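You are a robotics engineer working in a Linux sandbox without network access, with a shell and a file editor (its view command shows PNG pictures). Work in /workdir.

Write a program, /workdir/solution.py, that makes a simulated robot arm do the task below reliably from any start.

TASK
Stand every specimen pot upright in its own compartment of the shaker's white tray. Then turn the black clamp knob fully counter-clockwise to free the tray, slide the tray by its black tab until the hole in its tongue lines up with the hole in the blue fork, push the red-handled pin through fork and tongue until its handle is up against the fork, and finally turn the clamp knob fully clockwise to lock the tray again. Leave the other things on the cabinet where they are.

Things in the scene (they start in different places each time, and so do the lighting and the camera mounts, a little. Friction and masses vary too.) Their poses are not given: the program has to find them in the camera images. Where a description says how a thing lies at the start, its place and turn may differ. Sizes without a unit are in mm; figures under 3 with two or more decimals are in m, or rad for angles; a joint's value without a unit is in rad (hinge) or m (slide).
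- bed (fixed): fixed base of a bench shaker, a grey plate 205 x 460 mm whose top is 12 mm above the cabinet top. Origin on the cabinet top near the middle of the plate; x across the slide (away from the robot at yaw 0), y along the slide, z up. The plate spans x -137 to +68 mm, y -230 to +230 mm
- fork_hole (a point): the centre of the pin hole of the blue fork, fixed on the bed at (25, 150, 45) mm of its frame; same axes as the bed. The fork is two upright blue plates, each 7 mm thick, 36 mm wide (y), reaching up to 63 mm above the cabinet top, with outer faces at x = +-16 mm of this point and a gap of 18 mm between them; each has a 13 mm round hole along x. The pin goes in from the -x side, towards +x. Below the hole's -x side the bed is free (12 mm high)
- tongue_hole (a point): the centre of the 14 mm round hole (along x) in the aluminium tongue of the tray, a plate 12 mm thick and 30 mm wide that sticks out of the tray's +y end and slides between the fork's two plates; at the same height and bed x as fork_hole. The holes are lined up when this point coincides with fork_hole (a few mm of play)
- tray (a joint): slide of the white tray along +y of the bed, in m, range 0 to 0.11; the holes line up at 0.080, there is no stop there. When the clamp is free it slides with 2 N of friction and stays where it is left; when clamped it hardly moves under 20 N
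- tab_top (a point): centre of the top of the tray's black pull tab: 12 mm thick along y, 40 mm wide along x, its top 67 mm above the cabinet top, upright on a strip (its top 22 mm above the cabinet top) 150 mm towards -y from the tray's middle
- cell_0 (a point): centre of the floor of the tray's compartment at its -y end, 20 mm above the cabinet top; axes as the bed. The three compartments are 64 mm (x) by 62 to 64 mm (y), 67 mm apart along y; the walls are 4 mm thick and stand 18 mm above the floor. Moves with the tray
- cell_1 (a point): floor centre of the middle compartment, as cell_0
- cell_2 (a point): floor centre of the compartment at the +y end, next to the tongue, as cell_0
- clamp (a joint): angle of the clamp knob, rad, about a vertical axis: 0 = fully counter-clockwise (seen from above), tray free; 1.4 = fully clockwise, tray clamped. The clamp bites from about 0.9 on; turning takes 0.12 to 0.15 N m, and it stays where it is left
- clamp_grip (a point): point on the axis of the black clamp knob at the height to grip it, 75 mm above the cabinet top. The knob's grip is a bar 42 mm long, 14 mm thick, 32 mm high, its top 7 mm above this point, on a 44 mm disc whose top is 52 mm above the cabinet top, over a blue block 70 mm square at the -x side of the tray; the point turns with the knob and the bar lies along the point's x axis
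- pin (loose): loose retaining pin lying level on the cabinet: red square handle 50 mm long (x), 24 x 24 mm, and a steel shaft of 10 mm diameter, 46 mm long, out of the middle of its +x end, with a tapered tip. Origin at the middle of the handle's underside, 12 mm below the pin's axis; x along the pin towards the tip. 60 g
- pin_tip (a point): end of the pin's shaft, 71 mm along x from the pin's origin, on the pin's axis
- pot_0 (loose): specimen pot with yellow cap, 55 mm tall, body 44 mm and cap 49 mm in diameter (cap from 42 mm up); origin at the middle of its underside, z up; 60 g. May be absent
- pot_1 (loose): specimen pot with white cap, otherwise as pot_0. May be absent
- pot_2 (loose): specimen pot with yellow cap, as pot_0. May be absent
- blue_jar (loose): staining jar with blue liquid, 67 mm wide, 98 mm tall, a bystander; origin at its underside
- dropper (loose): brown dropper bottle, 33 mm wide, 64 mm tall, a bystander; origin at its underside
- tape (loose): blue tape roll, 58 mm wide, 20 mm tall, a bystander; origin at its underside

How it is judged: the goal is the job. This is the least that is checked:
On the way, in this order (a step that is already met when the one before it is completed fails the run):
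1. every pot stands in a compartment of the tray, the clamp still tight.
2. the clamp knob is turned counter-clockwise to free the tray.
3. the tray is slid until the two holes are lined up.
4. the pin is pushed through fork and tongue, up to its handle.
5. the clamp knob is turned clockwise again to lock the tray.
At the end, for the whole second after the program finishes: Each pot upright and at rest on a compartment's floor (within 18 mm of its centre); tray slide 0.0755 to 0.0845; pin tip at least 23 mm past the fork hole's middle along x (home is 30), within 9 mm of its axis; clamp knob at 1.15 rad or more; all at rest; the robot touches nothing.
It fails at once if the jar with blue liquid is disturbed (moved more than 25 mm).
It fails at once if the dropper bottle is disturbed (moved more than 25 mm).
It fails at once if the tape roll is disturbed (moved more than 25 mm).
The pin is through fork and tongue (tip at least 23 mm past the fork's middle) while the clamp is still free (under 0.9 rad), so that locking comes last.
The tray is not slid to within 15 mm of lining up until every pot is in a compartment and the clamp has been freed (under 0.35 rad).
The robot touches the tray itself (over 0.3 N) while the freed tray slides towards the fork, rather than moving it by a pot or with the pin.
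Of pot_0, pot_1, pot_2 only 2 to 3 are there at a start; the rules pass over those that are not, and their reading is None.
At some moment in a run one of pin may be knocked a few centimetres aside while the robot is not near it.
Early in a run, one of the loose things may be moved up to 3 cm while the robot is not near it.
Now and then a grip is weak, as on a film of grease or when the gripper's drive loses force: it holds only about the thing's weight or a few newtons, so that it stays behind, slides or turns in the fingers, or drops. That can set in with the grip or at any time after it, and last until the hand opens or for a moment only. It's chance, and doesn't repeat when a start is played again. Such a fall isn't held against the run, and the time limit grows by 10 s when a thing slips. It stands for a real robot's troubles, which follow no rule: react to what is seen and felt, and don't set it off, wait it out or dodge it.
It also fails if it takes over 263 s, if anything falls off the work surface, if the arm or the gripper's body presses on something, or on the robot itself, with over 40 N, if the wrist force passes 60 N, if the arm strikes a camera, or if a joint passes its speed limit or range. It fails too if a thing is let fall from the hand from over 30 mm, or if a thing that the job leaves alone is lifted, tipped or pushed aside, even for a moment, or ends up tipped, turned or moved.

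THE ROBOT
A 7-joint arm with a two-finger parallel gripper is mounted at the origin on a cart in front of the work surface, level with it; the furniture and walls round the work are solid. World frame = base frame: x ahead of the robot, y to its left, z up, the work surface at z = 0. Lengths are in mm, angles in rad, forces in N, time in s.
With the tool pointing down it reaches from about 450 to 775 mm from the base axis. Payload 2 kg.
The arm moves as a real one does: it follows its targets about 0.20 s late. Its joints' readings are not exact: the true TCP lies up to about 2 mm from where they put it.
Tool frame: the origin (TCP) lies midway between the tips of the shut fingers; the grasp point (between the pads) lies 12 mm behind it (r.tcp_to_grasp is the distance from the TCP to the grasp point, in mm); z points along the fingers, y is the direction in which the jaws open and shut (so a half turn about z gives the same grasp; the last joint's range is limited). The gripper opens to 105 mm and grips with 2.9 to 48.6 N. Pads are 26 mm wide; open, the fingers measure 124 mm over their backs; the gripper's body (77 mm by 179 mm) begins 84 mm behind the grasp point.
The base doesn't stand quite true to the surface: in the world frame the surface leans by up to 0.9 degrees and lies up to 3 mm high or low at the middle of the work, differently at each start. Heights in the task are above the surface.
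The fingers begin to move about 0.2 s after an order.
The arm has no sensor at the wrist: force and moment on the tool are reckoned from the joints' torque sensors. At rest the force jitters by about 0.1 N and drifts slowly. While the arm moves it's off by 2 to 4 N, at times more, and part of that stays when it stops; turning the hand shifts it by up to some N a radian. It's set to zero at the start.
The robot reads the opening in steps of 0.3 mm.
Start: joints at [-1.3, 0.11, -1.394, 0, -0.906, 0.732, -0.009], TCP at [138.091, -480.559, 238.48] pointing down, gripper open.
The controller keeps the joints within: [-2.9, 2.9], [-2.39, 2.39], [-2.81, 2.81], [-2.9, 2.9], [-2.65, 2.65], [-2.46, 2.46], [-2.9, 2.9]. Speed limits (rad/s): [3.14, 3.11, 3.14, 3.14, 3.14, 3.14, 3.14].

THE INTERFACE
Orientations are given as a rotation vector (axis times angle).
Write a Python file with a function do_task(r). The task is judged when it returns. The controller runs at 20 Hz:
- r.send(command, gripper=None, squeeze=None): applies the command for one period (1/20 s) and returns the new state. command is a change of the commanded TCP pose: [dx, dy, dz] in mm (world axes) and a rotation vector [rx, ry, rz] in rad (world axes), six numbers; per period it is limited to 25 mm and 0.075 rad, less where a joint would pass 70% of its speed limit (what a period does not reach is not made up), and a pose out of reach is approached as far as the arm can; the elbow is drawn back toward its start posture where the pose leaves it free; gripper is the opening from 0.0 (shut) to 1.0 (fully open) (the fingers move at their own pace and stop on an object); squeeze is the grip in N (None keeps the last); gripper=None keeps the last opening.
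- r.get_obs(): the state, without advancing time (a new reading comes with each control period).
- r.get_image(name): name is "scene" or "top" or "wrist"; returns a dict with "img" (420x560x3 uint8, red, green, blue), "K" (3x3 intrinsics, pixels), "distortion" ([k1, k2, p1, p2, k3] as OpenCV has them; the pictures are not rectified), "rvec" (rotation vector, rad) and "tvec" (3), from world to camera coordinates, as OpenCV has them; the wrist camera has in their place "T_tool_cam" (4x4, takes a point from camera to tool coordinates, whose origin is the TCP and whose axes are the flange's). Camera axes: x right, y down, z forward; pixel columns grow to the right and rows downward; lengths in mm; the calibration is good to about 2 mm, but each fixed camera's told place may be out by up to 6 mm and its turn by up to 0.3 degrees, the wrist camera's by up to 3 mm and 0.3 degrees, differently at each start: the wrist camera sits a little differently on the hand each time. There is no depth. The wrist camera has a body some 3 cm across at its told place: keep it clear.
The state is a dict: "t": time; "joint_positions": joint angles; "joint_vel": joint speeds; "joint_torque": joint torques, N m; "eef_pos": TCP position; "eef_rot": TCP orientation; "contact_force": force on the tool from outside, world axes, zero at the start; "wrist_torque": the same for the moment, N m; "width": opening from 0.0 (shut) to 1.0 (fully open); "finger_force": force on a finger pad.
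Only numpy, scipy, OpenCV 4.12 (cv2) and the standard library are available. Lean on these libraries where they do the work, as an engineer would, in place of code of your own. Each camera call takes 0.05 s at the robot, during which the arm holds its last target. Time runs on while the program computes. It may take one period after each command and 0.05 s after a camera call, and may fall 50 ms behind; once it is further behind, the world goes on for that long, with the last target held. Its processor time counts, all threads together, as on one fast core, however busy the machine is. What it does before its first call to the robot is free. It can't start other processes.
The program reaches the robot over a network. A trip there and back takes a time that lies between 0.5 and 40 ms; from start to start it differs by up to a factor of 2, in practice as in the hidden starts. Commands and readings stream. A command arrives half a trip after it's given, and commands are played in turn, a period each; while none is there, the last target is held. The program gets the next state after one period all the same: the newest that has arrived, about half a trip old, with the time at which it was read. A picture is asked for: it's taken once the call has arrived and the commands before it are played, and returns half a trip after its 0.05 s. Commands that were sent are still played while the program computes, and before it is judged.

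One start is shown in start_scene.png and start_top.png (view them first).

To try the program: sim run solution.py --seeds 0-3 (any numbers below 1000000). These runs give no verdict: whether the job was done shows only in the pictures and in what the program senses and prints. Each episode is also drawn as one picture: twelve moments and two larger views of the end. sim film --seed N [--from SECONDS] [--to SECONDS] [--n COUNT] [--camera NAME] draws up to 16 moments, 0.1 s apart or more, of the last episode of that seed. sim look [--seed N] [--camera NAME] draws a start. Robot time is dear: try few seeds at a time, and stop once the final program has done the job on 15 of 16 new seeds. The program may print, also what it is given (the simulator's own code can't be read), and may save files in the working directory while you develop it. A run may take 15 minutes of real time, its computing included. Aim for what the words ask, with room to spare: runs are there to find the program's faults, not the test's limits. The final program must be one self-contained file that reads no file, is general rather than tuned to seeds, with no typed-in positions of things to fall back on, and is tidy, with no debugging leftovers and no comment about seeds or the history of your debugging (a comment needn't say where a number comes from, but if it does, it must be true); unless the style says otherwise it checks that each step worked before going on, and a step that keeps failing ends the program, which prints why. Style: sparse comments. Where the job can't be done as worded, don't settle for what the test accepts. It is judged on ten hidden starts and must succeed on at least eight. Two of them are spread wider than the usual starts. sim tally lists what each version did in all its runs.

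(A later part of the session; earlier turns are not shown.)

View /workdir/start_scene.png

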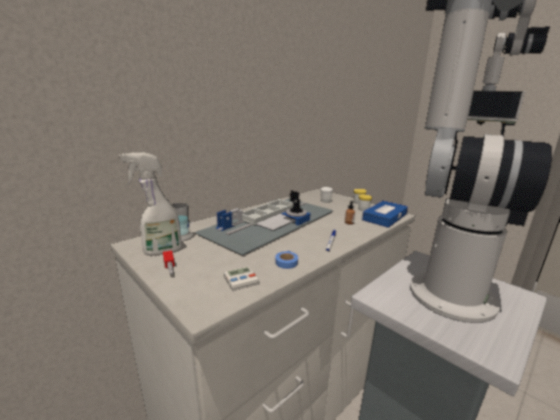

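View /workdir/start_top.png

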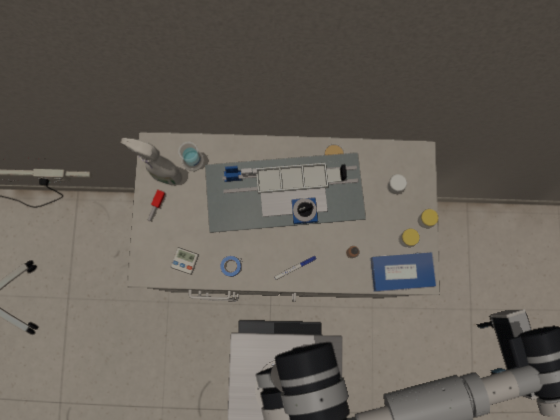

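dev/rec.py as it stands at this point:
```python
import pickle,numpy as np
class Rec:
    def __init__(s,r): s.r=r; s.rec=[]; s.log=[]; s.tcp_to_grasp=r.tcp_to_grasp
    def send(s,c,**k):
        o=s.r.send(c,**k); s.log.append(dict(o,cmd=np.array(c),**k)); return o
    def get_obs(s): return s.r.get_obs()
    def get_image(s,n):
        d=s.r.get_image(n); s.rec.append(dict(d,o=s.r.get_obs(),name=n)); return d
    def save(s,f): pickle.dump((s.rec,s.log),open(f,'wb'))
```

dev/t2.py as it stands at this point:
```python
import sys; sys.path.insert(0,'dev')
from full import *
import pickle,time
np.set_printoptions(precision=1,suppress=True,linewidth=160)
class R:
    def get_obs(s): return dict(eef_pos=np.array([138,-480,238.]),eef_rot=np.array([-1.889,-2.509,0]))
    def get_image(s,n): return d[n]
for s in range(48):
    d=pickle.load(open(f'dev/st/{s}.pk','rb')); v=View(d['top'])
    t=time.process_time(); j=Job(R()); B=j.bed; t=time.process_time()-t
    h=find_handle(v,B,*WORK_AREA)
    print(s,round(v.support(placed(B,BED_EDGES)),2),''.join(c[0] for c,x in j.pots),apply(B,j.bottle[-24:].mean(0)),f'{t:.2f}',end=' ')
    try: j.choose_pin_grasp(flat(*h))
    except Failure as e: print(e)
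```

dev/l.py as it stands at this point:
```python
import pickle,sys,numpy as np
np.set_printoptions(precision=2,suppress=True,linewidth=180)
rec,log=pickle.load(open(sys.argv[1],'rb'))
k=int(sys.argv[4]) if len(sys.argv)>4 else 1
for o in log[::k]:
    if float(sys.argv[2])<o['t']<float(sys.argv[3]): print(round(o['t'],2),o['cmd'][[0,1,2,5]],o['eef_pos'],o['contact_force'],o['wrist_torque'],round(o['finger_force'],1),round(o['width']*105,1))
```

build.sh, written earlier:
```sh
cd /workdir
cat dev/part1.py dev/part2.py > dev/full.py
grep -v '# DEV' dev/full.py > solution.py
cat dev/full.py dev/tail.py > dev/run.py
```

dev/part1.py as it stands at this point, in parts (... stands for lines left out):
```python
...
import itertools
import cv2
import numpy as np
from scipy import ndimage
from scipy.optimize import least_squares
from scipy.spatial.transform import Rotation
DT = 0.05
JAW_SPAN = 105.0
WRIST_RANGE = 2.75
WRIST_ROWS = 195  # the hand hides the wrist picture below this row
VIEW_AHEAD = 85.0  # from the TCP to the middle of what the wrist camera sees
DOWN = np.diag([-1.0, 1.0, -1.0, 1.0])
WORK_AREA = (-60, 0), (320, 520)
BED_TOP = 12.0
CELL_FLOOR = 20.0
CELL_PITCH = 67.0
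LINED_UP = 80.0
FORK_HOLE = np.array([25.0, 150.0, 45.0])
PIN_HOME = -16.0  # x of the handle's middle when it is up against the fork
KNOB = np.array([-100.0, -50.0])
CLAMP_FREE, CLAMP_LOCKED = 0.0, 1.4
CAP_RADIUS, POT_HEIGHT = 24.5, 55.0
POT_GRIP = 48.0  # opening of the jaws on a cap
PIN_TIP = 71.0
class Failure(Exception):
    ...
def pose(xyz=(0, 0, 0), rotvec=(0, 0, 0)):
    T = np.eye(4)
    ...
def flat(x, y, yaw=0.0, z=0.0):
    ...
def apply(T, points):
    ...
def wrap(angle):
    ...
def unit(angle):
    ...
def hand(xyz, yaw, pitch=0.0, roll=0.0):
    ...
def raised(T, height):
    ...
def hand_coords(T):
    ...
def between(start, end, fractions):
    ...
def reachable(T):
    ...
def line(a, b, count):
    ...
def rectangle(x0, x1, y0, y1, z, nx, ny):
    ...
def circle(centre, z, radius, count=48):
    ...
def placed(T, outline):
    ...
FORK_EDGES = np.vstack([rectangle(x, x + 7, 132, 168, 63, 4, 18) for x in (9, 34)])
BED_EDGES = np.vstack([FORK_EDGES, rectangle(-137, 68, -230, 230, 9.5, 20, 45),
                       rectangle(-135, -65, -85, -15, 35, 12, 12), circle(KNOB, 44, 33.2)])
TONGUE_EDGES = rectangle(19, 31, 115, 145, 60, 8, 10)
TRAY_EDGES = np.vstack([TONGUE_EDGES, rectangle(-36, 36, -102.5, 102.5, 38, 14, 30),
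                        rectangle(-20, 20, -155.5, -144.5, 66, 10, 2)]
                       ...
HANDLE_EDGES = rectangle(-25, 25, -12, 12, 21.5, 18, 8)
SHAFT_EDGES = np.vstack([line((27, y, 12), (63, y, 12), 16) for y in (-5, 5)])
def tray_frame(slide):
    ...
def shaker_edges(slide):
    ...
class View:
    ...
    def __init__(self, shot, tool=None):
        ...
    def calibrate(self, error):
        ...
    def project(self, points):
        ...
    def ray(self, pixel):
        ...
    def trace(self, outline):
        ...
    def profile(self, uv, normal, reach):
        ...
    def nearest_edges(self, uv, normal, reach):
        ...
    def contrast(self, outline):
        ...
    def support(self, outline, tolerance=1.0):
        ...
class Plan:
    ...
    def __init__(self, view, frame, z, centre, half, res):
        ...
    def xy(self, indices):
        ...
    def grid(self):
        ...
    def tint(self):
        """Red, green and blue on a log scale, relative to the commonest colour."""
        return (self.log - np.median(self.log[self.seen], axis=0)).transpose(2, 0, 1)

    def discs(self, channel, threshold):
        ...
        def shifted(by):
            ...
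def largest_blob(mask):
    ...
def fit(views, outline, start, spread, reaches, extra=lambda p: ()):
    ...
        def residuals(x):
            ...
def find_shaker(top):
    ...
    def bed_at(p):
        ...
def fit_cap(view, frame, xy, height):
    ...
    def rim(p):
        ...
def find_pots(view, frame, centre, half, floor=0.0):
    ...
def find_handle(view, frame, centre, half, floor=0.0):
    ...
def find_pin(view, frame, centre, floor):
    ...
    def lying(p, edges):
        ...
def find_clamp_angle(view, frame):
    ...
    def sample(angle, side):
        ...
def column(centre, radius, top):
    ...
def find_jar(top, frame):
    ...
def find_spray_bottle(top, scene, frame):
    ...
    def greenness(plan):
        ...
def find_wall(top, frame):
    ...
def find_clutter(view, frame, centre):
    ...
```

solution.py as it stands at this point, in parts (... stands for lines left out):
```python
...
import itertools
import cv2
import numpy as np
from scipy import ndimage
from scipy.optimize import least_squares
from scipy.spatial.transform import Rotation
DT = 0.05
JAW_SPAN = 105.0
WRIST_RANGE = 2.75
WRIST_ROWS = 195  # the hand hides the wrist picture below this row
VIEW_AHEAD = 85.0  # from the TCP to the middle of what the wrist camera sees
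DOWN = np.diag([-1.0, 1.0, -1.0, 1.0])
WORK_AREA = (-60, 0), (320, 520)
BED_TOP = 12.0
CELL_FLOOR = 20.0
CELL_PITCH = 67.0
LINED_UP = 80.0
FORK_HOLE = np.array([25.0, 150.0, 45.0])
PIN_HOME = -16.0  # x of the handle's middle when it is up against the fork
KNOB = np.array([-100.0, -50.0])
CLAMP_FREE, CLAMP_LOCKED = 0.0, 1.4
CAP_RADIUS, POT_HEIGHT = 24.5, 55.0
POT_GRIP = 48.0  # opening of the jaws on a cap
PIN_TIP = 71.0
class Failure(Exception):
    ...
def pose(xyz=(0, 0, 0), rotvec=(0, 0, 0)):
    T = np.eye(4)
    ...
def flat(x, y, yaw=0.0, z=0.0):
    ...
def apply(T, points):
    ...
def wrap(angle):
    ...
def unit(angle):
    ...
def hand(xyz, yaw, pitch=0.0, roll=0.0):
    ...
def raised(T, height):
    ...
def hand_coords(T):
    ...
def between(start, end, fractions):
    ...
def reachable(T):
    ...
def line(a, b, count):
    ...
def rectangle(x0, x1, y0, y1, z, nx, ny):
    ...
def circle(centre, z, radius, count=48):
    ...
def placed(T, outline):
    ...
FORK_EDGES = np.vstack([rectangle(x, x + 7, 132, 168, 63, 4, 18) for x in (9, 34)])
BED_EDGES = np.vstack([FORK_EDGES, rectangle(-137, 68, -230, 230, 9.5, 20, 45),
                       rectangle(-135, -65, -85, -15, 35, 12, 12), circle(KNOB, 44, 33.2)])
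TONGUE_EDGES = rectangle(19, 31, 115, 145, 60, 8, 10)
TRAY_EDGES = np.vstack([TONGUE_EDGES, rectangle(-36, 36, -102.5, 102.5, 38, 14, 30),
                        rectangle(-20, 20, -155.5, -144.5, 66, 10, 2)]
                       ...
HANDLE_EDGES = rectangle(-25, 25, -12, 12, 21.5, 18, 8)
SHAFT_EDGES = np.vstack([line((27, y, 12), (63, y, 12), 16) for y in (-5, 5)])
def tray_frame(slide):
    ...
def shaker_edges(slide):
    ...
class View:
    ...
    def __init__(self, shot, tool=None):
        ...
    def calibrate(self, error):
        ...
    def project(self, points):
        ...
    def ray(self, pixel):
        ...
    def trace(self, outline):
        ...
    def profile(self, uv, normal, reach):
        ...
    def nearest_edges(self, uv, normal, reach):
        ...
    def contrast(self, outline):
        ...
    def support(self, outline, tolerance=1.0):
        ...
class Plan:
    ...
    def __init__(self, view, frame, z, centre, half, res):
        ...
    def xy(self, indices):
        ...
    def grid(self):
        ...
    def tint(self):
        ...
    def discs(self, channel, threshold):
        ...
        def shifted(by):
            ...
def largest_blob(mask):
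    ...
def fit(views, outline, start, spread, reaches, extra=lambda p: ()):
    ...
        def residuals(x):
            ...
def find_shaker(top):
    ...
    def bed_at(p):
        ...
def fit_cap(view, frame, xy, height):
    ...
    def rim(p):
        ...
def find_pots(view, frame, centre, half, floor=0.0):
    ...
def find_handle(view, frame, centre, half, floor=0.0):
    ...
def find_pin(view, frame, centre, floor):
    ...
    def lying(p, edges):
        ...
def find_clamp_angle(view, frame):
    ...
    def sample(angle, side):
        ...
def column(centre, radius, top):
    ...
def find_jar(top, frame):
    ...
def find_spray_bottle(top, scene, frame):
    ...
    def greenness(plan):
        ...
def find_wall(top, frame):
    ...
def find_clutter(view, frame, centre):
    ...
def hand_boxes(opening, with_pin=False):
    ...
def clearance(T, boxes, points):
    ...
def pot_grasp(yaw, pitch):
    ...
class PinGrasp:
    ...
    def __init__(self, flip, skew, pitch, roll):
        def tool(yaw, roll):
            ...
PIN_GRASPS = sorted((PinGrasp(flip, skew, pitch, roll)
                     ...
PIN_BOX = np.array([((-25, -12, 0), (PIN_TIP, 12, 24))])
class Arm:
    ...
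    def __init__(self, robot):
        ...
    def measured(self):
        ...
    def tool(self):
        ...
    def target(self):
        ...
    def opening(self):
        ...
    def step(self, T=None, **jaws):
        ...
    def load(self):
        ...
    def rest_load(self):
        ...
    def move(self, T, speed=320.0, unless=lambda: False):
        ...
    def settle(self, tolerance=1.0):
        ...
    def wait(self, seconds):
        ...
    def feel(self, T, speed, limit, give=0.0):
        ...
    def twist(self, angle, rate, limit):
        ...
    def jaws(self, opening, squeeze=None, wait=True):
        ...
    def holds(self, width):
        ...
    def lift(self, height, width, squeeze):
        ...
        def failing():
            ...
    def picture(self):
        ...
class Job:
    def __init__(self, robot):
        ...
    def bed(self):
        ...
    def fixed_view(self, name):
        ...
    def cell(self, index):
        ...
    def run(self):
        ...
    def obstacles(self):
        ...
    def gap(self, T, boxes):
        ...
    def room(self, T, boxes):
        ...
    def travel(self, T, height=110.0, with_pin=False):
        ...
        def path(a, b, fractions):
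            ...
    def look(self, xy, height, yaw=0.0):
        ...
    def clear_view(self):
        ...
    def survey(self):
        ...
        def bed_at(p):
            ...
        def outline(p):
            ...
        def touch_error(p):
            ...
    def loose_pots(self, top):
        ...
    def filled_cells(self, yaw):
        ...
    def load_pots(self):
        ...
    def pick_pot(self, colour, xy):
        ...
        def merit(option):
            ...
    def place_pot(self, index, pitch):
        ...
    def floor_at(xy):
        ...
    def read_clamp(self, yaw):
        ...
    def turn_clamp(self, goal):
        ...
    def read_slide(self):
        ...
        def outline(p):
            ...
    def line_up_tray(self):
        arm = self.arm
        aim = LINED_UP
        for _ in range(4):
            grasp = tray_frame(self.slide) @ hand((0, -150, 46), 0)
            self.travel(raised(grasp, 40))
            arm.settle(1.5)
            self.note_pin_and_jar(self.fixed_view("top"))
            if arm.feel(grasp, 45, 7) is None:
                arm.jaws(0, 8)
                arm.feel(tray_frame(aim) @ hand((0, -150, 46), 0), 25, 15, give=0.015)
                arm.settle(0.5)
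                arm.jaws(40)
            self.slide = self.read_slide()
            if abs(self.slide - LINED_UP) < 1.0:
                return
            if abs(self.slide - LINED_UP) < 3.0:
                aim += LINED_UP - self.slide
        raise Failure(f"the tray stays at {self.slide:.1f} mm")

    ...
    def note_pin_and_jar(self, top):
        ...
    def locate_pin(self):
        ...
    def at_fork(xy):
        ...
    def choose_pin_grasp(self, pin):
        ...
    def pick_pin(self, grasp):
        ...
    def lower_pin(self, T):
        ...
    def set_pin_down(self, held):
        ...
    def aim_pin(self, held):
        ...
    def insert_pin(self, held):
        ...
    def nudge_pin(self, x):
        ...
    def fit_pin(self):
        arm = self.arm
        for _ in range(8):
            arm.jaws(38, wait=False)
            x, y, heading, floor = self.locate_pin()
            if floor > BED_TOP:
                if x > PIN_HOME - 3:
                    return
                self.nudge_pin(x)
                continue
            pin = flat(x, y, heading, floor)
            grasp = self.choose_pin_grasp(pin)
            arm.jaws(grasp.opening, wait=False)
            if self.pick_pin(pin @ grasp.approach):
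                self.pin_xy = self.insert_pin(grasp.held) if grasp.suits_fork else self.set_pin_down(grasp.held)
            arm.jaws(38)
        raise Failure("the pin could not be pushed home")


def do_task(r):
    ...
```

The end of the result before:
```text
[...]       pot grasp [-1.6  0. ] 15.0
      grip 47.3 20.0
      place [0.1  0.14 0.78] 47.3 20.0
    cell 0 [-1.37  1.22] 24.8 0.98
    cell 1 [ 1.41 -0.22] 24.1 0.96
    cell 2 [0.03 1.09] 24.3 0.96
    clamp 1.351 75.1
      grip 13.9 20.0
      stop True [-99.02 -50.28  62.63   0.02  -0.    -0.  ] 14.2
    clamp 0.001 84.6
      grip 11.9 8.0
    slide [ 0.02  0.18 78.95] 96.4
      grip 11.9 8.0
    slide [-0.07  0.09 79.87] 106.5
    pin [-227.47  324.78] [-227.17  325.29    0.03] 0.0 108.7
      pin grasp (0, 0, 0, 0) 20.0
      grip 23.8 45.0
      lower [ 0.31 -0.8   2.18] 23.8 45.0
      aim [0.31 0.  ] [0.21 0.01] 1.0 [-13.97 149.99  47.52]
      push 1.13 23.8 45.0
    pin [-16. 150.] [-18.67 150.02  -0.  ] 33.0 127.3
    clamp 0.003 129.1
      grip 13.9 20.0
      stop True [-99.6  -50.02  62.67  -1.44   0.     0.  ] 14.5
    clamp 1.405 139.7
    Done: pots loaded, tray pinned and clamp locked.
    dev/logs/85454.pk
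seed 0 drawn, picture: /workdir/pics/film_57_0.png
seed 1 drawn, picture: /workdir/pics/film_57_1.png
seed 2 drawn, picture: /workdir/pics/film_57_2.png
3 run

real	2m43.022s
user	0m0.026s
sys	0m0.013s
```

```bash
cd /workdir; cat > dev/t7.py <<'E'
import sys; sys.path.insert(0,'dev')
from full import *
import pickle
rec,log=pickle.load(open('dev/logs/51336.pk','rb')); w=[d for d in rec if d['name']=='wrist']
ims=[d['img'][:215,:,::-1].copy() for d in w[5:]]
B=pose([568,-0.3,2.5],[0.0123,0.0027,0])@pose(rotvec=[0,0,-0.1332])
d=w[5]; v=View(d,pose(d['o']['eef_pos'],d['o']['eef_rot'])); P=find_clutter(v,B,np.array([124.8,-199])); P[:,2]=35
for u in v.project(apply(B,P)): cv2.circle(ims[0],tuple(u.round().astype(int)),0,(255,0,255))
while len(ims)%3: ims.append(ims[0]*0)
cv2.imwrite('dev/m.png',np.vstack([np.hstack(ims[i:i+3]) for i in range(0,len(ims),3)]))
E
python3 dev/t7.py
cat > dev/droptail.py <<'E'

def do_task(r):
    import sys; sys.path.insert(0,'/workdir/dev')
    from rec import Rec
    np.set_printoptions(precision=2,suppress=True,linewidth=160)
    r=Rec(r); j=Job(r); j.survey(); arm=j.arm; step=arm.step; st={'y':None}
    def hooked(T=None,**k):
        if st['y'] is not None and arm.tool[1,3]>st['y'] and arm.tool[2,3]>110: st['y']=None; k=dict(gripper=.62)
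        step(T,**k)
    arm.step=hooked
    j.pots.sort(key=lambda p:p[1][1]); m=j.slide-60
    for dy in (-40,-190,None):
        if not j.pots: break
        c,xy=j.pots.pop(); p=j.pick_pot(c,xy)
        if p is None: continue
        st['y']=m+dy if dy else xy[1]+5; j.place_pot(2,p)
    j.look((0,0),190); j.look((0,-200),190); j.clear_view()
    r.save('dev/logs/drop%d.pk'%(int(r.rec[0]['img'].astype(int).sum())%100000))
E
cat dev/full.py dev/droptail.py > dev/drop.py; sim run dev/drop.py --seeds 6-7 | grep -v '^    label'
```

View /workdir/dev/m.png

```text
seed 6: ran (55.13 s, 1.23 s of it while the program computed)
  peaks (forces smoothed over 0.04 s; joint_speed as a share of its limit): {'wrist_N': 10.17, 'joint_speed': 0.47}
  printed:
    pot yellow [  76.84 -298.6 ] [array([0.25, 0.47])] 21.7
      pot grasp [-1.6  0. ] 15.0
      grip 48.2 20.0
      place None 64.1 0.0
    The pot was lost on the way at 28 s.
    pot white [ -21.94 -329.64] [array([ 0.08, -0.07])] 30.6
      pot grasp [-1.6  0. ] 15.0
      grip 48.2 20.0
      place None 65.2 0.0
    The pot was lost on the way at 37 s.
    pot yellow [  84.22 -373.26] [array([0.16, 0.49])] 39.8
      pot grasp [-1.6  0. ] 15.0
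      grip 47.1 19.9
      place None 65.2 0.0
    The pot was lost on the way at 46 s.
seed 7: ran (55.89 s, 1.36 s of it while the program computed)
  peaks (forces smoothed over 0.04 s; joint_speed as a share of its limit): {'wrist_N': 11.63, 'joint_speed': 0.47}
  printed:
    pot white [   2.12 -320.29] [array([ 1.2 , -2.04])] 21.6
      pot grasp [-1.1  0. ] 14.3
      grip 47.9 20.0
      place None 64.1 0.0
    The pot was lost on the way at 28 s.
    pot yellow [  81.75 -333.98] [array([ 1.03, -0.5 ])] 30.6
      pot grasp [-1.6  0. ] 15.0
      grip 47.1 20.0
      place None 65.2 0.0
    The pot was lost on the way at 37 s.
    pot yellow [-123.3 -349.7] [array([ 1.14, -0.34])] 39.6
      pot grasp [0.2 0. ] 3.9
      grip 47.3 20.0
      place None 65.2 0.0
    The pot was lost on the way at 47 s.
seed 6 drawn, picture: /workdir/pics/film_59_6.png
seed 7 drawn, picture: /workdir/pics/film_59_7.png
2 run
```

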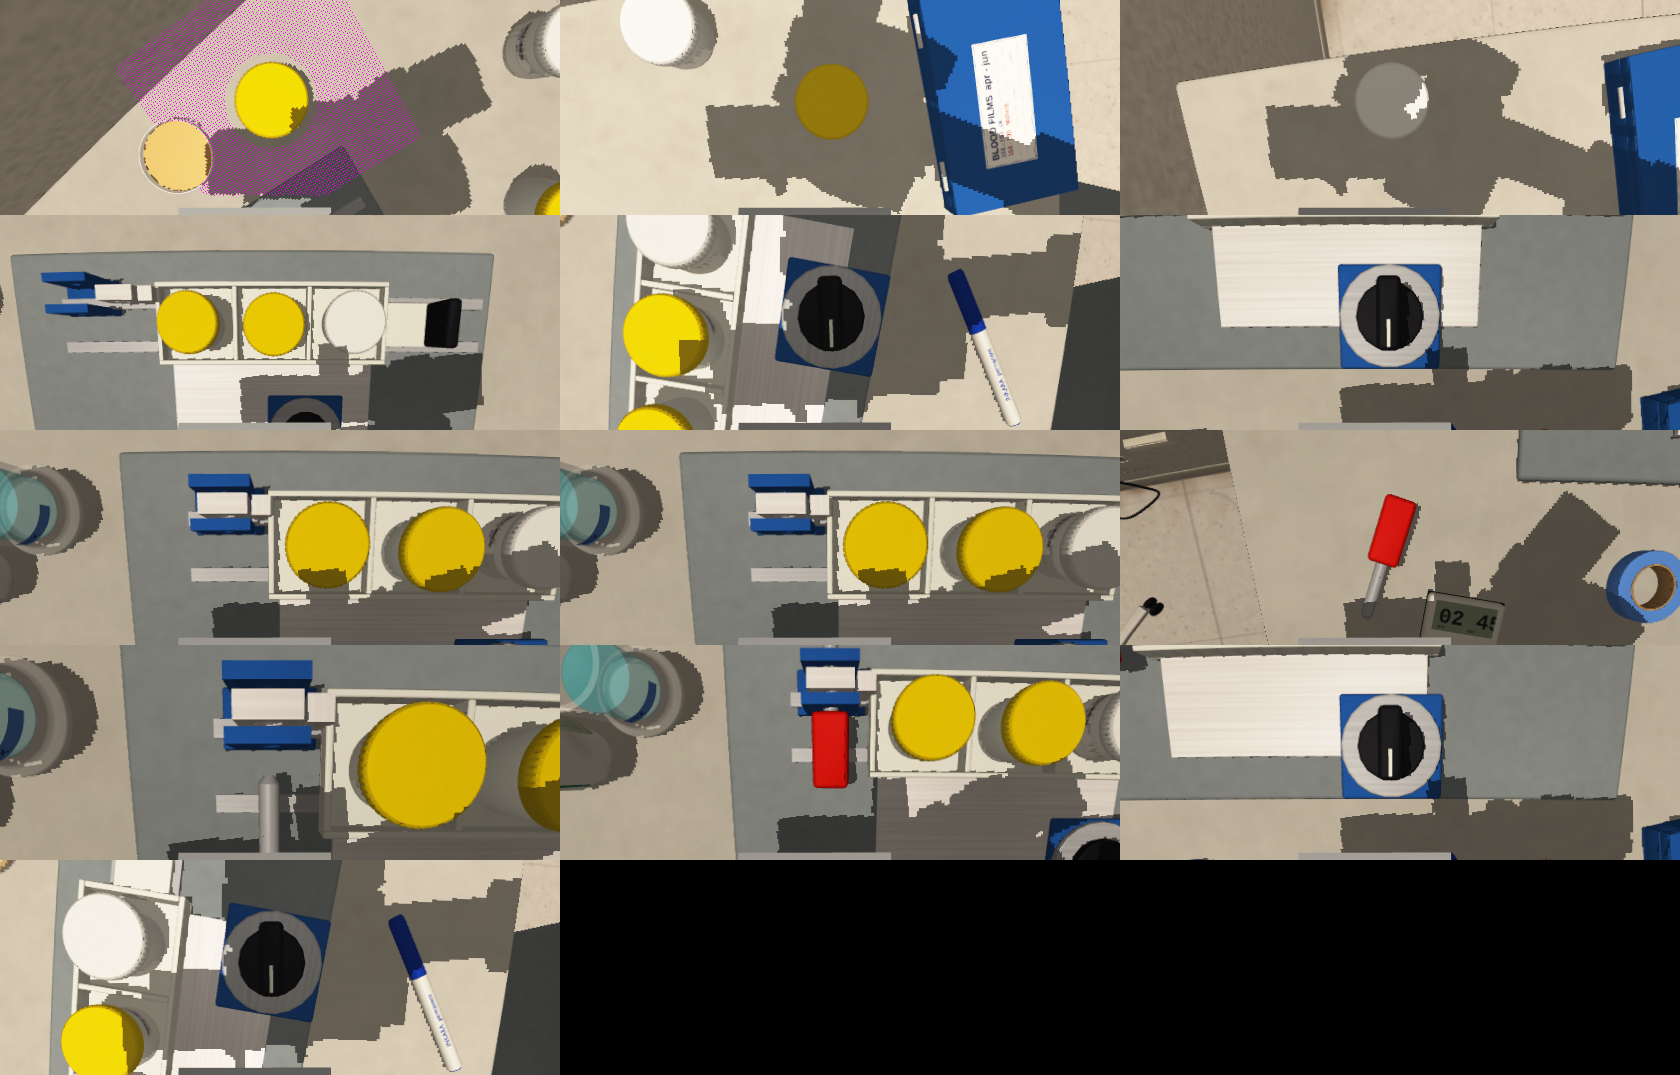

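```bash
cd /workdir; cat > dev/t8.py <<'E'
import cv2,glob,pickle,numpy as np
rows=[]
for f in sorted(glob.glob('dev/logs/drop*.pk')):
    rec,log=pickle.load(open(f,'rb')); w=[d['img'][:260,:,::-1] for d in rec if d['name']=='wrist'][-2:]
    t=[d for d in rec if d['name']=='top'][-1]['img'][120:294,200:460,::-1]
    rows.append(np.hstack(w+[cv2.resize(t,(390,260))]))
cv2.imwrite('dev/m.png',np.vstack(rows))
E
python3 dev/t8.py
```

View /workdir/dev/m.png

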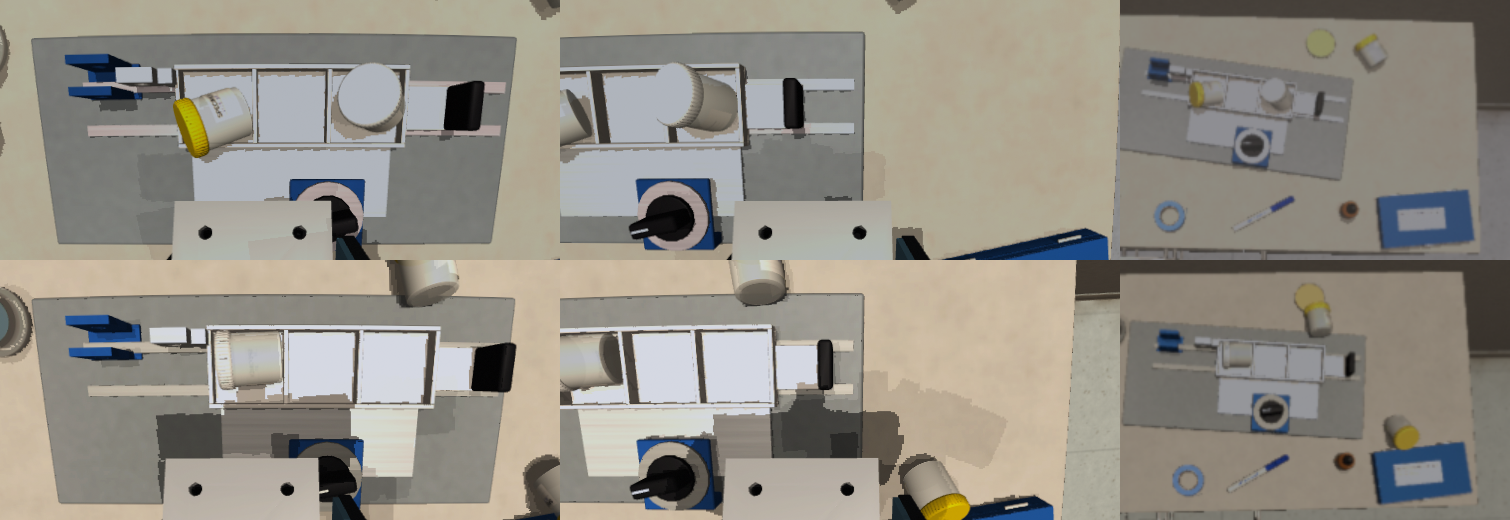

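```bash
cd /workdir; python3 - <<'E'
s=open('dev/part1.py').read()
a='''        return (self.log - np.median(self.log[self.seen], axis=0)).transpose(2, 0, 1)
'''
assert a in s
s=s.replace(a,'''        colours = self.log[self.seen]
        usual = np.median(colours - colours[:, :1], axis=0) + np.median(colours[:, 0])
        return (self.log - usual).transpose(2, 0, 1)
''')
open('dev/part1.py','w').write(s)
s=open('dev/part2.py').read()
def rep(a,b):
    global s
    assert a in s,a
    s=s.replace(a,b)
rep('''                arm.settle(0.5)
                arm.jaws(40)
''','''                arm.wait(0.3)
                lag = np.clip(arm.target[1, 3] - arm.tool[1, 3], -2, 2)
                arm.move(pose((0, lag, 0)) @ arm.target)
                arm.wait(0.5)
                arm.jaws(40)
''')
rep("x > PIN_HOME - 3:","x > PIN_HOME - 3.5:  # a pin at home sags, which tips its top face back")
open('dev/part2.py','w').write(s)
E
cat > dev/scan.py <<'E'
import pickle,sys,numpy as np
for f in sys.argv[1:]:
    rec,log=pickle.load(open(f,'rb')); on=None; sq=0; out=[]
    for i,o in enumerate(log):
        if o.get('squeeze'): sq=o['squeeze']
        if o.get('gripper') is not None:
            if on is not None:
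                seg=log[on:i]; F=np.array([x['finger_force'] for x in seg]); W=np.array([x['width']*105 for x in seg]); k=np.argmax(F>1)
                if F.max()>1 and W[k]>8:
                    F,W=F[k+3:],W[k+3:]; bad=(F<.6*s0)|(abs(W-W[0])>3)
                    if bad.any(): j=bad.argmax(); out.append(f"w{W[0]:.0f} at {seg[k]['t']:.0f}s: +{(j+3)*.05:.2f}s of {len(F)*.05:.1f} F{F[j:j+6].round(0)} z{seg[k+3+j]['eef_pos'][2]:.0f} dur{bad.sum()*.05:.2f} wend{W[-1]:.0f}")
                    else: out.append('ok')
            on=i if o['gripper']==0 else None; s0=sq
    print(f,out.count('ok'),[x for x in out if x!='ok'])
E
sh dev/build.sh; python3 dev/t2.py | awk '{print $4,$6}' | tr '\n' ' '; python3 dev/scan.py dev/logs/[0-9]*.pk; rm dev/logs/[0-9]*.pk; time sim run dev/run.py --seeds 7-9 > dev/o1.txt; sim run dev/run.py --seeds 24-26 >> dev/o1.txt; cat dev/o1.txt;  python3 dev/scan.py dev/logs/[0-9]*.pk
```

```text
0 yyw 1 yw 2 yyw 3 yw 4 yw 5 yw 6 yyw 7 yyw 8 yw 9 yy 10 yyw 11 yw 12 yy 13 yyw 14 yw 15 yw 16 yyw 17 yyw 18 yyw 19 yw 20 yy 21 yyw 22 yyw 23 yw 24 yyw 25 yyw 26 yy 27 yyw 28 yyw 29 yyw 30 yy 31 yyw 32 yy 33 yy 34 yw 35 yy 36 yyw 37 yyw 38 yw 39 yyw 40 yy 41 yw 42 yyw 43 yyw 44 yy 45 yw 46 yy 47 yyw dev/logs/51336.pk 8 []
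dev/logs/85454.pk 8 ['w47 at 25s: +0.20s of 0.1 F[5.] z28 dur0.05 wend47']
dev/logs/88198.pk 6 []
seed 7: ran (151.92 s, 1.88 s of it while the program computed)
  peaks (forces smoothed over 0.04 s; joint_speed as a share of its limit): {'wrist_N': 16.2, 'joint_speed': 0.47}
  printed:
    label 283.6 6.2 survey [-0.46  1.06  1.43] [0.75 0.24 0.17] 14.987426010996385 [0.52 0.4  1.08] [ 0.02 -0.06 -0.02 -0.06 -0.03] [0.94 0.96 0.85 0.98 0.97]
    pot white [   2.12 -320.29] [] 21.7
      pot grasp [-1.1  0. ] 14.3
      grip 47.9 20.0
      place [ 0.13 -0.22  0.3 ] 47.9 20.0
    pot yellow [  81.75 -333.98] [array([ 0.89, -0.68])] 34.3
      pot grasp [-1.6  0. ] 15.0
      grip 46.8 8.4
    The grip failed at 38 s.
    cell 0 [-9.77  2.05] 24.6 0.27
    cell 1 [ 5.79 -4.14] 24.4 0.31
    cell 2 [-0.43 -0.4 ] 25.0 0.88
    pot yellow [  81.76 -334.46] [array([ 1.22, -0.53])] 48.3
      pot grasp [-1.6  0. ] 15.0
      grip 46.8 20.0
      place [ 0.09 -0.25 -0.49] 46.8 20.0
    pot yellow [-123.34 -349.68] [array([ 1.08, -0.36])] 60.6
      pot grasp [0.2 0. ] 3.9
      grip 47.3 20.0
      place [0.18 0.02 1.64] 47.3 20.0
    cell 0 [-0.95  1.34] 24.7 0.88
    cell 1 [-0.7   0.46] 24.6 0.96
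    cell 2 [-0.11 -1.46] 24.3 0.94
    clamp 1.359 77.6
      grip 13.9 20.0
      stop True [-99.23 -50.15  62.63   0.03  -0.    -0.  ] 14.2
    clamp 0.014 87.2
      grip 11.9 8.0
    slide [-0.06 -0.03 80.69] 98.6
    pin [-136.26  404.95] [-134.86  404.46   -2.74] 0.0 101.0
      pin grasp (0, 0, 0, 0) 20.0
      grip 23.8 45.0
      lower [ 0.22 -0.75  4.06] 23.8 45.0
    pin [-74. 150.] [-75.24 149.4    0.  ] 12.0 118.8
      pin grasp (0, 0, 0, 0) 20.0
      grip 23.8 45.0
      lower [ 0.28 -0.69  0.57] 23.8 45.0
      aim [ 0.27 -0.  ] [ 0.72 -0.45] 1.0 [-13.84 149.59  46.04]
      push 1.09 23.8 45.0
    pin [-16. 150.] [-18.95 149.91   0.  ] 33.0 138.1
    clamp 0.005 140.0
      grip 13.9 20.0
      stop True [-99.95 -50.04  62.65  -1.42  -0.     0.  ] 14.2
    clamp 1.394 150.5
    Done: pots loaded, tray pinned and clamp locked.
    dev/logs/79476.pk
seed 8: ran (122.58 s, 1.48 s of it while the program computed)
  peaks (forces smoothed over 0.04 s; joint_speed as a share of its limit): {'wrist_N': 16.56, 'joint_speed': 0.58}
  printed:
    label 267.1 1.9 survey [-0.69  0.7  -0.45] [0.02 0.83 0.54] 9.38210185374882 [ 0.35 -0.09  1.11] [ 0.01 -0.03 -0.34 -0.05 -0.02] [0.88 0.83 0.75 0.9  0.82]
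    pot white [ -34.2  -286.22] [array([-0.66, -0.91])] 22.0
      pot grasp [-1.6  0. ] 15.0
      grip 48.2 20.0
      place [ 0.02 -0.25  0.57] 48.2 20.0
    pot yellow [-116.37 -371.6 ] [array([-0.77,  0.33])] 34.4
      pot grasp [-1.6  0. ] 15.0
      grip 48.2 20.0
      place [ 0.01 -0.21  1.25] 48.2 20.0
    cell 0 [ 5.61 -3.9 ] 24.3 0.33
    cell 1 [-0.57  0.33] 24.7 0.98
    cell 2 [0.2  0.44] 24.4 0.94
    clamp 1.293 49.8
      grip 13.9 19.9
      stop True [-99.65 -50.16  62.64   0.03  -0.    -0.  ] 14.5
    clamp 0.048 59.4
      grip 11.9 8.0
    slide [ 0.02  0.11 80.3 ] 70.9
    pin [-16.47 392.81] [-14.34 392.79   4.23] 0.0 73.1
      pin grasp (3.141592653589793, -0.35, -0.5, 0) 20.0
      grip 23.8 45.0
      lower [-0.04 -0.19  1.  ] 23.8 45.0
    pin [-85. 200.] [-85.97 205.49   4.72] 12.0 87.8
      pin grasp (0, 0, 0, 0) 20.0
      grip 23.8 45.0
      lower [-0.06 -0.03  0.96] 23.8 45.0
      aim [ 0.44 -0.  ] [ 0.41 -0.13] 1.0 [-14.11 150.44  46.41]
      push -0.15 23.8 45.0
    pin [-16. 150.] [-18.47 149.75   0.01] 33.0 109.1
    clamp 0.02 111.1
      grip 13.9 20.0
      stop True [-100.    -50.07   62.65   -1.43   -0.      0.  ] 14.2
    clamp 1.396 121.2
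    Done: pots loaded, tray pinned and clamp locked.
    dev/logs/60491.pk
seed 9: ran (19.42 s, 1.06 s of it while the program computed)
  peaks (forces smoothed over 0.04 s; joint_speed as a share of its limit): {'wrist_N': 11.57, 'joint_speed': 0.47}
  printed:
    label 477.2 8.0 survey [ 0.03  0.99 -1.15] [0.18 0.06 0.08] 37.312538031183244 [-1.61  0.67  1.78] [-0.02  0.19 -0.46 -0.02  0.02] [0.7  0.8  0.54 0.37 0.39]
    Stopped: the wrist pictures of the shaker do not agree.
    dev/logs/63630.pk
seed 7 drawn, picture: /workdir/pics/film_62_7.png
seed 8 drawn, picture: /workdir/pics/film_62_8.png
seed 9 drawn, picture: /workdir/pics/film_62_9.png
3 run
seed 24: ran (18.94 s, 1.2 s of it while the program computed)
  peaks (forces smoothed over 0.04 s; joint_speed as a share of its limit): {'wrist_N': 13.3, 'joint_speed': 0.47}
  printed:
    label 230.2 28.6 survey [-0.53  1.79  0.39] [0.67 0.06 0.18] 28.71589741850738 [-0.36  1.39 -0.07] [-0.03  0.1  -0.04 -0.04  0.  ] [0.86 0.88 0.64 0.2  0.32]
    Stopped: the wrist pictures of the shaker do not agree.
    dev/logs/35806.pk
seed 25: ran (149.83 s, 2.09 s of it while the program computed)
  peaks (forces smoothed over 0.04 s; joint_speed as a share of its limit): {'wrist_N': 16.67, 'joint_speed': 0.47}
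  printed:
    label 289.3 28.1 survey [-2.15 -0.19  0.67] [-0.09  0.5   0.11] 0.1234688765615623 [ 1.19 -0.13  0.23] [ 0.    0.12 -0.05 -0.03 -0.02] [0.86 0.89 0.95 0.97 0.82]
    pot white [-127.88 -260.42] [array([-0.43, -0.15])] 21.8
      pot grasp [-2.8  0. ] 13.2
      grip 48.2 20.0
      place [ 0.09 -0.21 -0.61] 48.2 20.0
    pot yellow [ -61.09 -285.8 ] [array([ 0.1, -0.5])] 34.7
      pot grasp [-1.6  0. ] 15.0
      grip 47.6 20.0
      place [ 0.08 -0.2  -0.42] 47.6 20.0
    pot yellow [  16.79 -342.69] [array([-0.4 , -1.08])] 46.5
      pot grasp [-1.6  0. ] 15.0
      grip 46.8 8.4
    The grip failed at 50 s.
    cell 0 [-10.03   1.73] 24.0 0.4
    cell 1 [-0.41  0.7 ] 24.4 1.0
    cell 2 [0.73 0.43] 24.1 1.0
    pot yellow [  14.98 -345.23] [array([ 0.66, -0.57])] 60.3
      pot grasp [-1.6  0. ] 15.0
      grip 46.5 20.1
      place None 46.5 15.2
    The pot was lost on the way at 69 s.
    cell 0 [-1.31  0.36] 24.1 0.96
    cell 1 [-0.43  0.68] 24.4 0.96
    cell 2 [0.74 0.  ] 24.0 0.98
    clamp 1.277 74.9
      grip 13.9 20.0
      stop True [-99.48 -49.99  62.65   0.03  -0.    -0.  ] 14.2
    clamp 0.028 84.5
      grip 11.9 8.0
    slide [-0.03 -0.03 80.22] 97.0
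    pin [-31.27 357.12] [-29.58 358.99   2.49] 0.0 99.0
      pin grasp (0, 0.7, 0.25, 0) 3.7
      grip 23.8 44.9
      lower [ 0.17 -0.39  1.97] 23.8 44.9
    pin [-80. 170.] [-92.72 169.96   0.  ] 12.0 118.0
    pin [-92.72 169.96] [-92.53 169.97   0.01] 12.0 118.9
      pin grasp (0, 0, 0, 0) 20.0
      grip 23.8 45.0
      lower [ 0.13 -0.4   0.62] 23.8 45.0
      aim [0.07 0.  ] [ 0.14 -0.32] 0.95 [-13.98 149.67  46.06]
      push 0.3 23.8 45.0
    pin [-16. 150.] [-18.68 150.25  -3.15] 33.0 136.2
    clamp 0.012 138.2
      grip 13.9 20.0
      stop True [-99.8  -49.94  62.61  -1.45  -0.     0.  ] 14.7
    clamp 1.402 148.4
    Done: pots loaded, tray pinned and clamp locked.
    dev/logs/16085.pk
seed 26: ran (73.9 s, 1.57 s of it while the program computed)
  peaks (forces smoothed over 0.04 s; joint_speed as a share of its limit): {'wrist_N': 15.94, 'joint_speed': 0.47}
  printed:
    label 92.9 34.8 survey [-1.17 -1.02 -2.3 ] [-0.18  0.73  0.75] 41.15919390026728 [-0.21 -1.13  0.98] [ 0.04  0.09 -0.19 -0.04 -0.02] [0.81 0.95 0.72 0.89 0.89]
    pot yellow [   2.57 -298.89] [array([ 0.34, -0.2 ])] 22.6
      pot grasp [-1.6  0. ] 15.0
      grip 48.2 20.0
      place [ 0.08 -0.2  -0.2 ] 48.2 20.0
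    pot yellow [ -75.68 -340.2 ] [array([-0.02, -0.33])] 35.3
      pot grasp [-1.6  0. ] 15.0
      grip 47.6 20.0
      place [ 0.05 -0.15  0.68] 47.6 19.9
    cell 0 [4.75 2.19] 24.9 0.31
    cell 1 [-1.22 -0.27] 24.6 1.0
    cell 2 [-1.08 -0.25] 24.6 0.98
    clamp 1.321 50.6
      grip 13.9 20.0
      stop True [-99.44 -50.02  62.63   0.02  -0.    -0.  ] 14.2
    clamp 0.012 60.1
      grip 11.9 8.0
    slide [-0.39  0.11 79.09] 70.4
    pin [-84.93 342.1 ] [-84.43 344.23   5.55] 0.0 72.4
    Stopped: there is no room to pick up the pin.
    dev/logs/31279.pk
seed 24 drawn, picture: /workdir/pics/film_65_24.png
seed 25 drawn, picture: /workdir/pics/film_65_25.png
seed 26 drawn, picture: /workdir/pics/film_65_26.png
3 run
dev/logs/16085.pk 8 ['w47 at 50s: +0.15s of 0.1 F[8.] z34 dur0.05 wend47']
dev/logs/31279.pk 4 []
dev/logs/35806.pk 0 []
dev/logs/60491.pk 7 []
dev/logs/63630.pk 0 []
dev/logs/79476.pk 7 ['w47 at 38s: +0.15s of 0.1 F[8.] z29 dur0.05 wend47', 'w24 at 108s: +1.90s of 7.7 F[25.  8.  6. 45. 45. 45.] z95 dur0.15 wend24']

real	2m49.729s
user	0m0.032s
sys	0m0.009s
```

```bash
cd /workdir; python3 dev/l.py dev/logs/16085.pk 49.3 50.3; python3 dev/l.py dev/logs/16085.pk 63.5 69.2 4; cat > dev/t9.py <<'E'
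import cv2,pickle,numpy as np
rows=[]
for f in ('63630','35806'):
    rec,log=pickle.load(open(f'dev/logs/{f}.pk','rb')); w=[d['img'][:215,:,::-1] for d in rec if d['name']=='wrist']
    rows.append(np.hstack(w[2:5]))
rec,log=pickle.load(open('dev/logs/31279.pk','rb')); t=[d for d in rec if d['name']=='top']
rows.append(np.hstack([rec[-1]['img'][:,:,::-1]]+[cv2.resize(d['img'][110:290,90:330,::-1],(560,420)) for d in (t[0],t[-1])]))
cv2.imwrite('dev/m.png',np.vstack(rows))
E
python3 dev/t9.py
```

View /workdir/dev/m.png

```text
49.33 [0. 0. 0. 0.] [ 566.8  -392.83   38.46] [-1.85  0.15  1.08] [-0.03 -0.35  0.  ] 0.0 68.0
49.38 [0. 0. 0. 0.] [ 566.63 -392.72   36.49] [-1.2   0.69  2.07] [-0.11 -0.33  0.05] 0.0 68.0
49.43 [0. 0. 0. 0.] [ 566.51 -392.67   35.16] [-1.04  0.59  2.15] [-0.09 -0.31  0.04] 0.0 68.0
49.48 [0. 0. 0. 0.] [ 566.57 -392.69   34.47] [-0.9   0.74  2.22] [-0.1  -0.3   0.04] 0.0 68.0
49.53 [0. 0. 0. 0.] [ 566.66 -392.77   34.16] [-0.85  0.62  2.1 ] [-0.09 -0.26  0.04] 0.0 68.0
49.58 [0. 0. 0. 0.] [ 566.8  -392.86   34.06] [-0.78  0.55  1.58] [-0.08 -0.22  0.04] 0.0 68.0
49.63 [0. 0. 0. 0.] [ 566.88 -392.92   34.04] [-0.68  0.6   1.77] [-0.08 -0.24  0.04] 0.0 68.0
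49.68 [0. 0. 0. 0.] [ 566.94 -392.96   34.03] [-0.77  0.65  1.63] [-0.09 -0.25  0.06] 0.0 68.0
49.73 [0. 0. 0. 0.] [ 566.95 -392.96   33.97] [-0.97  0.84  1.76] [-0.11 -0.25  0.06] 0.0 68.0
49.78 [0. 0. 0. 0.] [ 566.96 -392.99   33.93] [-0.66  0.83  1.72] [-0.11 -0.22  0.05] 0.0 65.2
49.83 [0. 0. 0. 0.] [ 566.96 -392.99   33.87] [-0.53  0.7   1.54] [-0.1  -0.2   0.04] 0.0 58.4
49.88 [0. 0. 0. 0.] [ 566.98 -392.97   33.83] [-0.66  0.69  1.66] [-0.1  -0.19  0.04] 0.0 50.5
49.93 [0. 0. 0. 0.] [ 566.99 -393.01   33.84] [-1.06  0.45  2.97] [-0.08 -0.14  0.03] 19.8 47.1
49.98 [0. 0. 0. 0.] [ 567.   -393.02   33.83] [-1.25  0.47  2.89] [-0.1  -0.13  0.03] 19.7 47.1
50.03 [0. 0. 0. 0.] [ 567.   -393.01   33.84] [-1.21  0.39  2.94] [-0.09 -0.13  0.05] 19.7 47.1
50.08 [0. 0. 0. 0.] [ 567.02 -393.03   33.75] [-0.63 -0.38  0.28] [-0.14 -0.15  0.04] 8.4 46.8
50.13 [0. 0. 0. 0.] [ 567.03 -393.01   33.81] [-0.81  0.27  0.88] [-0.02 -0.14  0.01] 2.7 46.8
50.18 [0. 0. 0. 0.] [ 567.05 -393.     33.8 ] [-0.75  0.12  0.7 ] [-0.02 -0.16  0.01] 2.3 46.8
50.23 [0. 0. 0. 0.] [ 567.03 -393.     33.8 ] [-0.65  0.24  0.66] [-0.03 -0.14  0.02] 2.2 46.8
50.28 [0. 0. 0. 0.] [ 567.01 -393.01   33.8 ] [-0.61  0.28  0.65] [-0.04 -0.13  0.02] 2.2 46.8
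63.58 [0. 0. 0. 0.] [ 566.11 -395.08   33.83] [-1.81  0.64  1.7 ] [-0.08 -0.37  0.03] 0.0 50.5
63.78 [0. 0. 0. 0.] [ 566.14 -395.08   33.79] [-0.39  0.51  1.56] [-0.09 -0.43  0.03] 20.1 46.5
63.98 [0.05 0.01 5.63 0.  ] [ 566.23 -395.16   33.8 ] [-1.33  0.97  1.02] [-0.13 -0.29  0.07] 15.2 46.5
64.18 [0.07 0.01 8.21 0.  ] [ 563.05 -392.94   42.37] [-0.88  0.17 -1.27] [ 0.02 -0.08 -0.  ] 15.2 46.5
64.38 [0.06 0.01 6.66 0.  ] [ 566.39 -395.35   77.71] [-1.83  0.23  0.32] [-0.05 -0.29  0.01] 15.2 46.5
64.58 [0.01 0.   0.99 0.  ] [ 566.96 -395.77  107.08] [-1.5   0.46  1.72] [-0.06 -0.34  0.03] 15.2 46.5
64.78 [-0.27  7.37 -0.01  0.  ] [ 566.27 -395.3   119.75] [-1.46 -0.26 -0.6 ] [ 0.05 -0.21 -0.03] 15.2 46.5
64.98 [-0.47 12.56 -0.01  0.  ] [ 564.84 -376.58  123.18] [-0.76  0.07  0.93] [-0.12 -0.23  0.04] 15.2 46.5
65.18 [-0.53 14.3  -0.01  0.  ] [ 563.97 -333.38  123.53] [-0.36 -0.48  0.07] [ 0.01 -0.11 -0.03] 15.2 46.5
65.38 [-0.47 12.56 -0.01  0.  ] [ 562.5  -279.56  124.  ] [-0.69 -1.04  0.54] [ 0.14 -0.2  -0.08] 15.2 46.5
65.58 [-0.27  7.37 -0.01  0.  ] [ 560.63 -227.59  124.11] [-1.18  0.51  0.92] [ 0.01 -0.26  0.01] 15.2 46.5
65.78 [-0.01 -0.   -0.93  0.  ] [ 559.42 -190.7   123.52] [-1.13  0.99 -0.22] [ 0.04 -0.19  0.01] 15.2 46.5
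65.98 [-0.05 -0.01 -5.26  0.  ] [ 558.64 -178.14  119.14] [-1.05  0.92  0.58] [-0.09 -0.26  0.05] 15.2 46.5
66.18 [-0.03 -0.   -3.82  0.  ] [ 558.17 -176.55  106.12] [-2.11  1.21  1.33] [-0.17 -0.42  0.08] 15.2 46.5
66.38 [0. 0. 0. 0.] [ 557.26 -175.74   86.95] [-1.61  0.51  0.92] [-0.07 -0.36  0.03] 15.2 46.5
66.58 [0. 0. 0. 0.] [ 558.18 -175.3    82.39] [-0.45  0.23  0.82] [-0.03 -0.18  0.02] 15.2 46.5
66.78 [0. 0. 0. 0.] [ 558.47 -175.31   81.9 ] [-0.92 -0.06  1.09] [ 0.01 -0.26 -0.  ] 15.2 46.5
66.98 [-0.02 -0.   -1.75  0.  ] [ 558.65 -175.35   80.31] [-0.96 -0.19  1.66] [ 0.02 -0.3  -0.02] 15.2 46.5
67.18 [-0.02 -0.   -1.75  0.  ] [ 558.29 -175.24   74.05] [-1.33  1.05  1.32] [-0.14 -0.32  0.07] 15.2 46.5
67.38 [-0.02 -0.   -1.75  0.  ] [ 558.22 -175.2    67.17] [-0.79  0.93  0.56] [-0.14 -0.18  0.06] 15.2 46.5
67.58 [0. 0. 0. 0.] [ 557.97 -175.13   61.05] [-0.58  0.95  0.8 ] [-0.13 -0.18  0.06] 15.2 46.5
67.78 [0. 0. 0. 0.] [ 558.22 -175.21   59.75] [-1.93  1.19  1.53] [-0.17 -0.42  0.07] 15.2 46.5
67.98 [-0.01 -0.   -0.6   0.  ] [ 558.28 -175.21   59.57] [-1.6   0.83  1.43] [-0.13 -0.36  0.06] 15.2 46.5
68.18 [-0.01 -0.   -0.6   0.  ] [ 558.34 -175.22   58.13] [-1.32  0.91  0.89] [-0.11 -0.29  0.06] 15.2 46.5
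68.38 [-0.01 -0.   -0.6   0.  ] [ 558.18 -175.19   55.74] [-0.52  0.58  1.94] [-0.09 -0.25  0.05] 15.2 46.5
68.58 [-0.01 -0.   -0.6   0.  ] [ 558.17 -175.18   53.4 ] [-1.22  0.61  1.09] [-0.09 -0.29  0.04] 15.2 46.5
68.78 [-0.01 -0.   -0.6   0.  ] [ 558.32 -175.21   51.25] [-1.75  0.54  1.56] [-0.04 -0.23  0.03] 15.2 46.5
68.98 [0. 0. 0. 0.] [ 558.14 -175.16   48.73] [-1.58  0.75  0.97] [-0.09 -0.13  0.05] 15.2 46.5
69.18 [0. 0. 0. 0.] [ 558.07 -175.14   47.61] [-1.8   0.89  2.01] [-0.11 -0.21  0.06] 15.2 46.5
```

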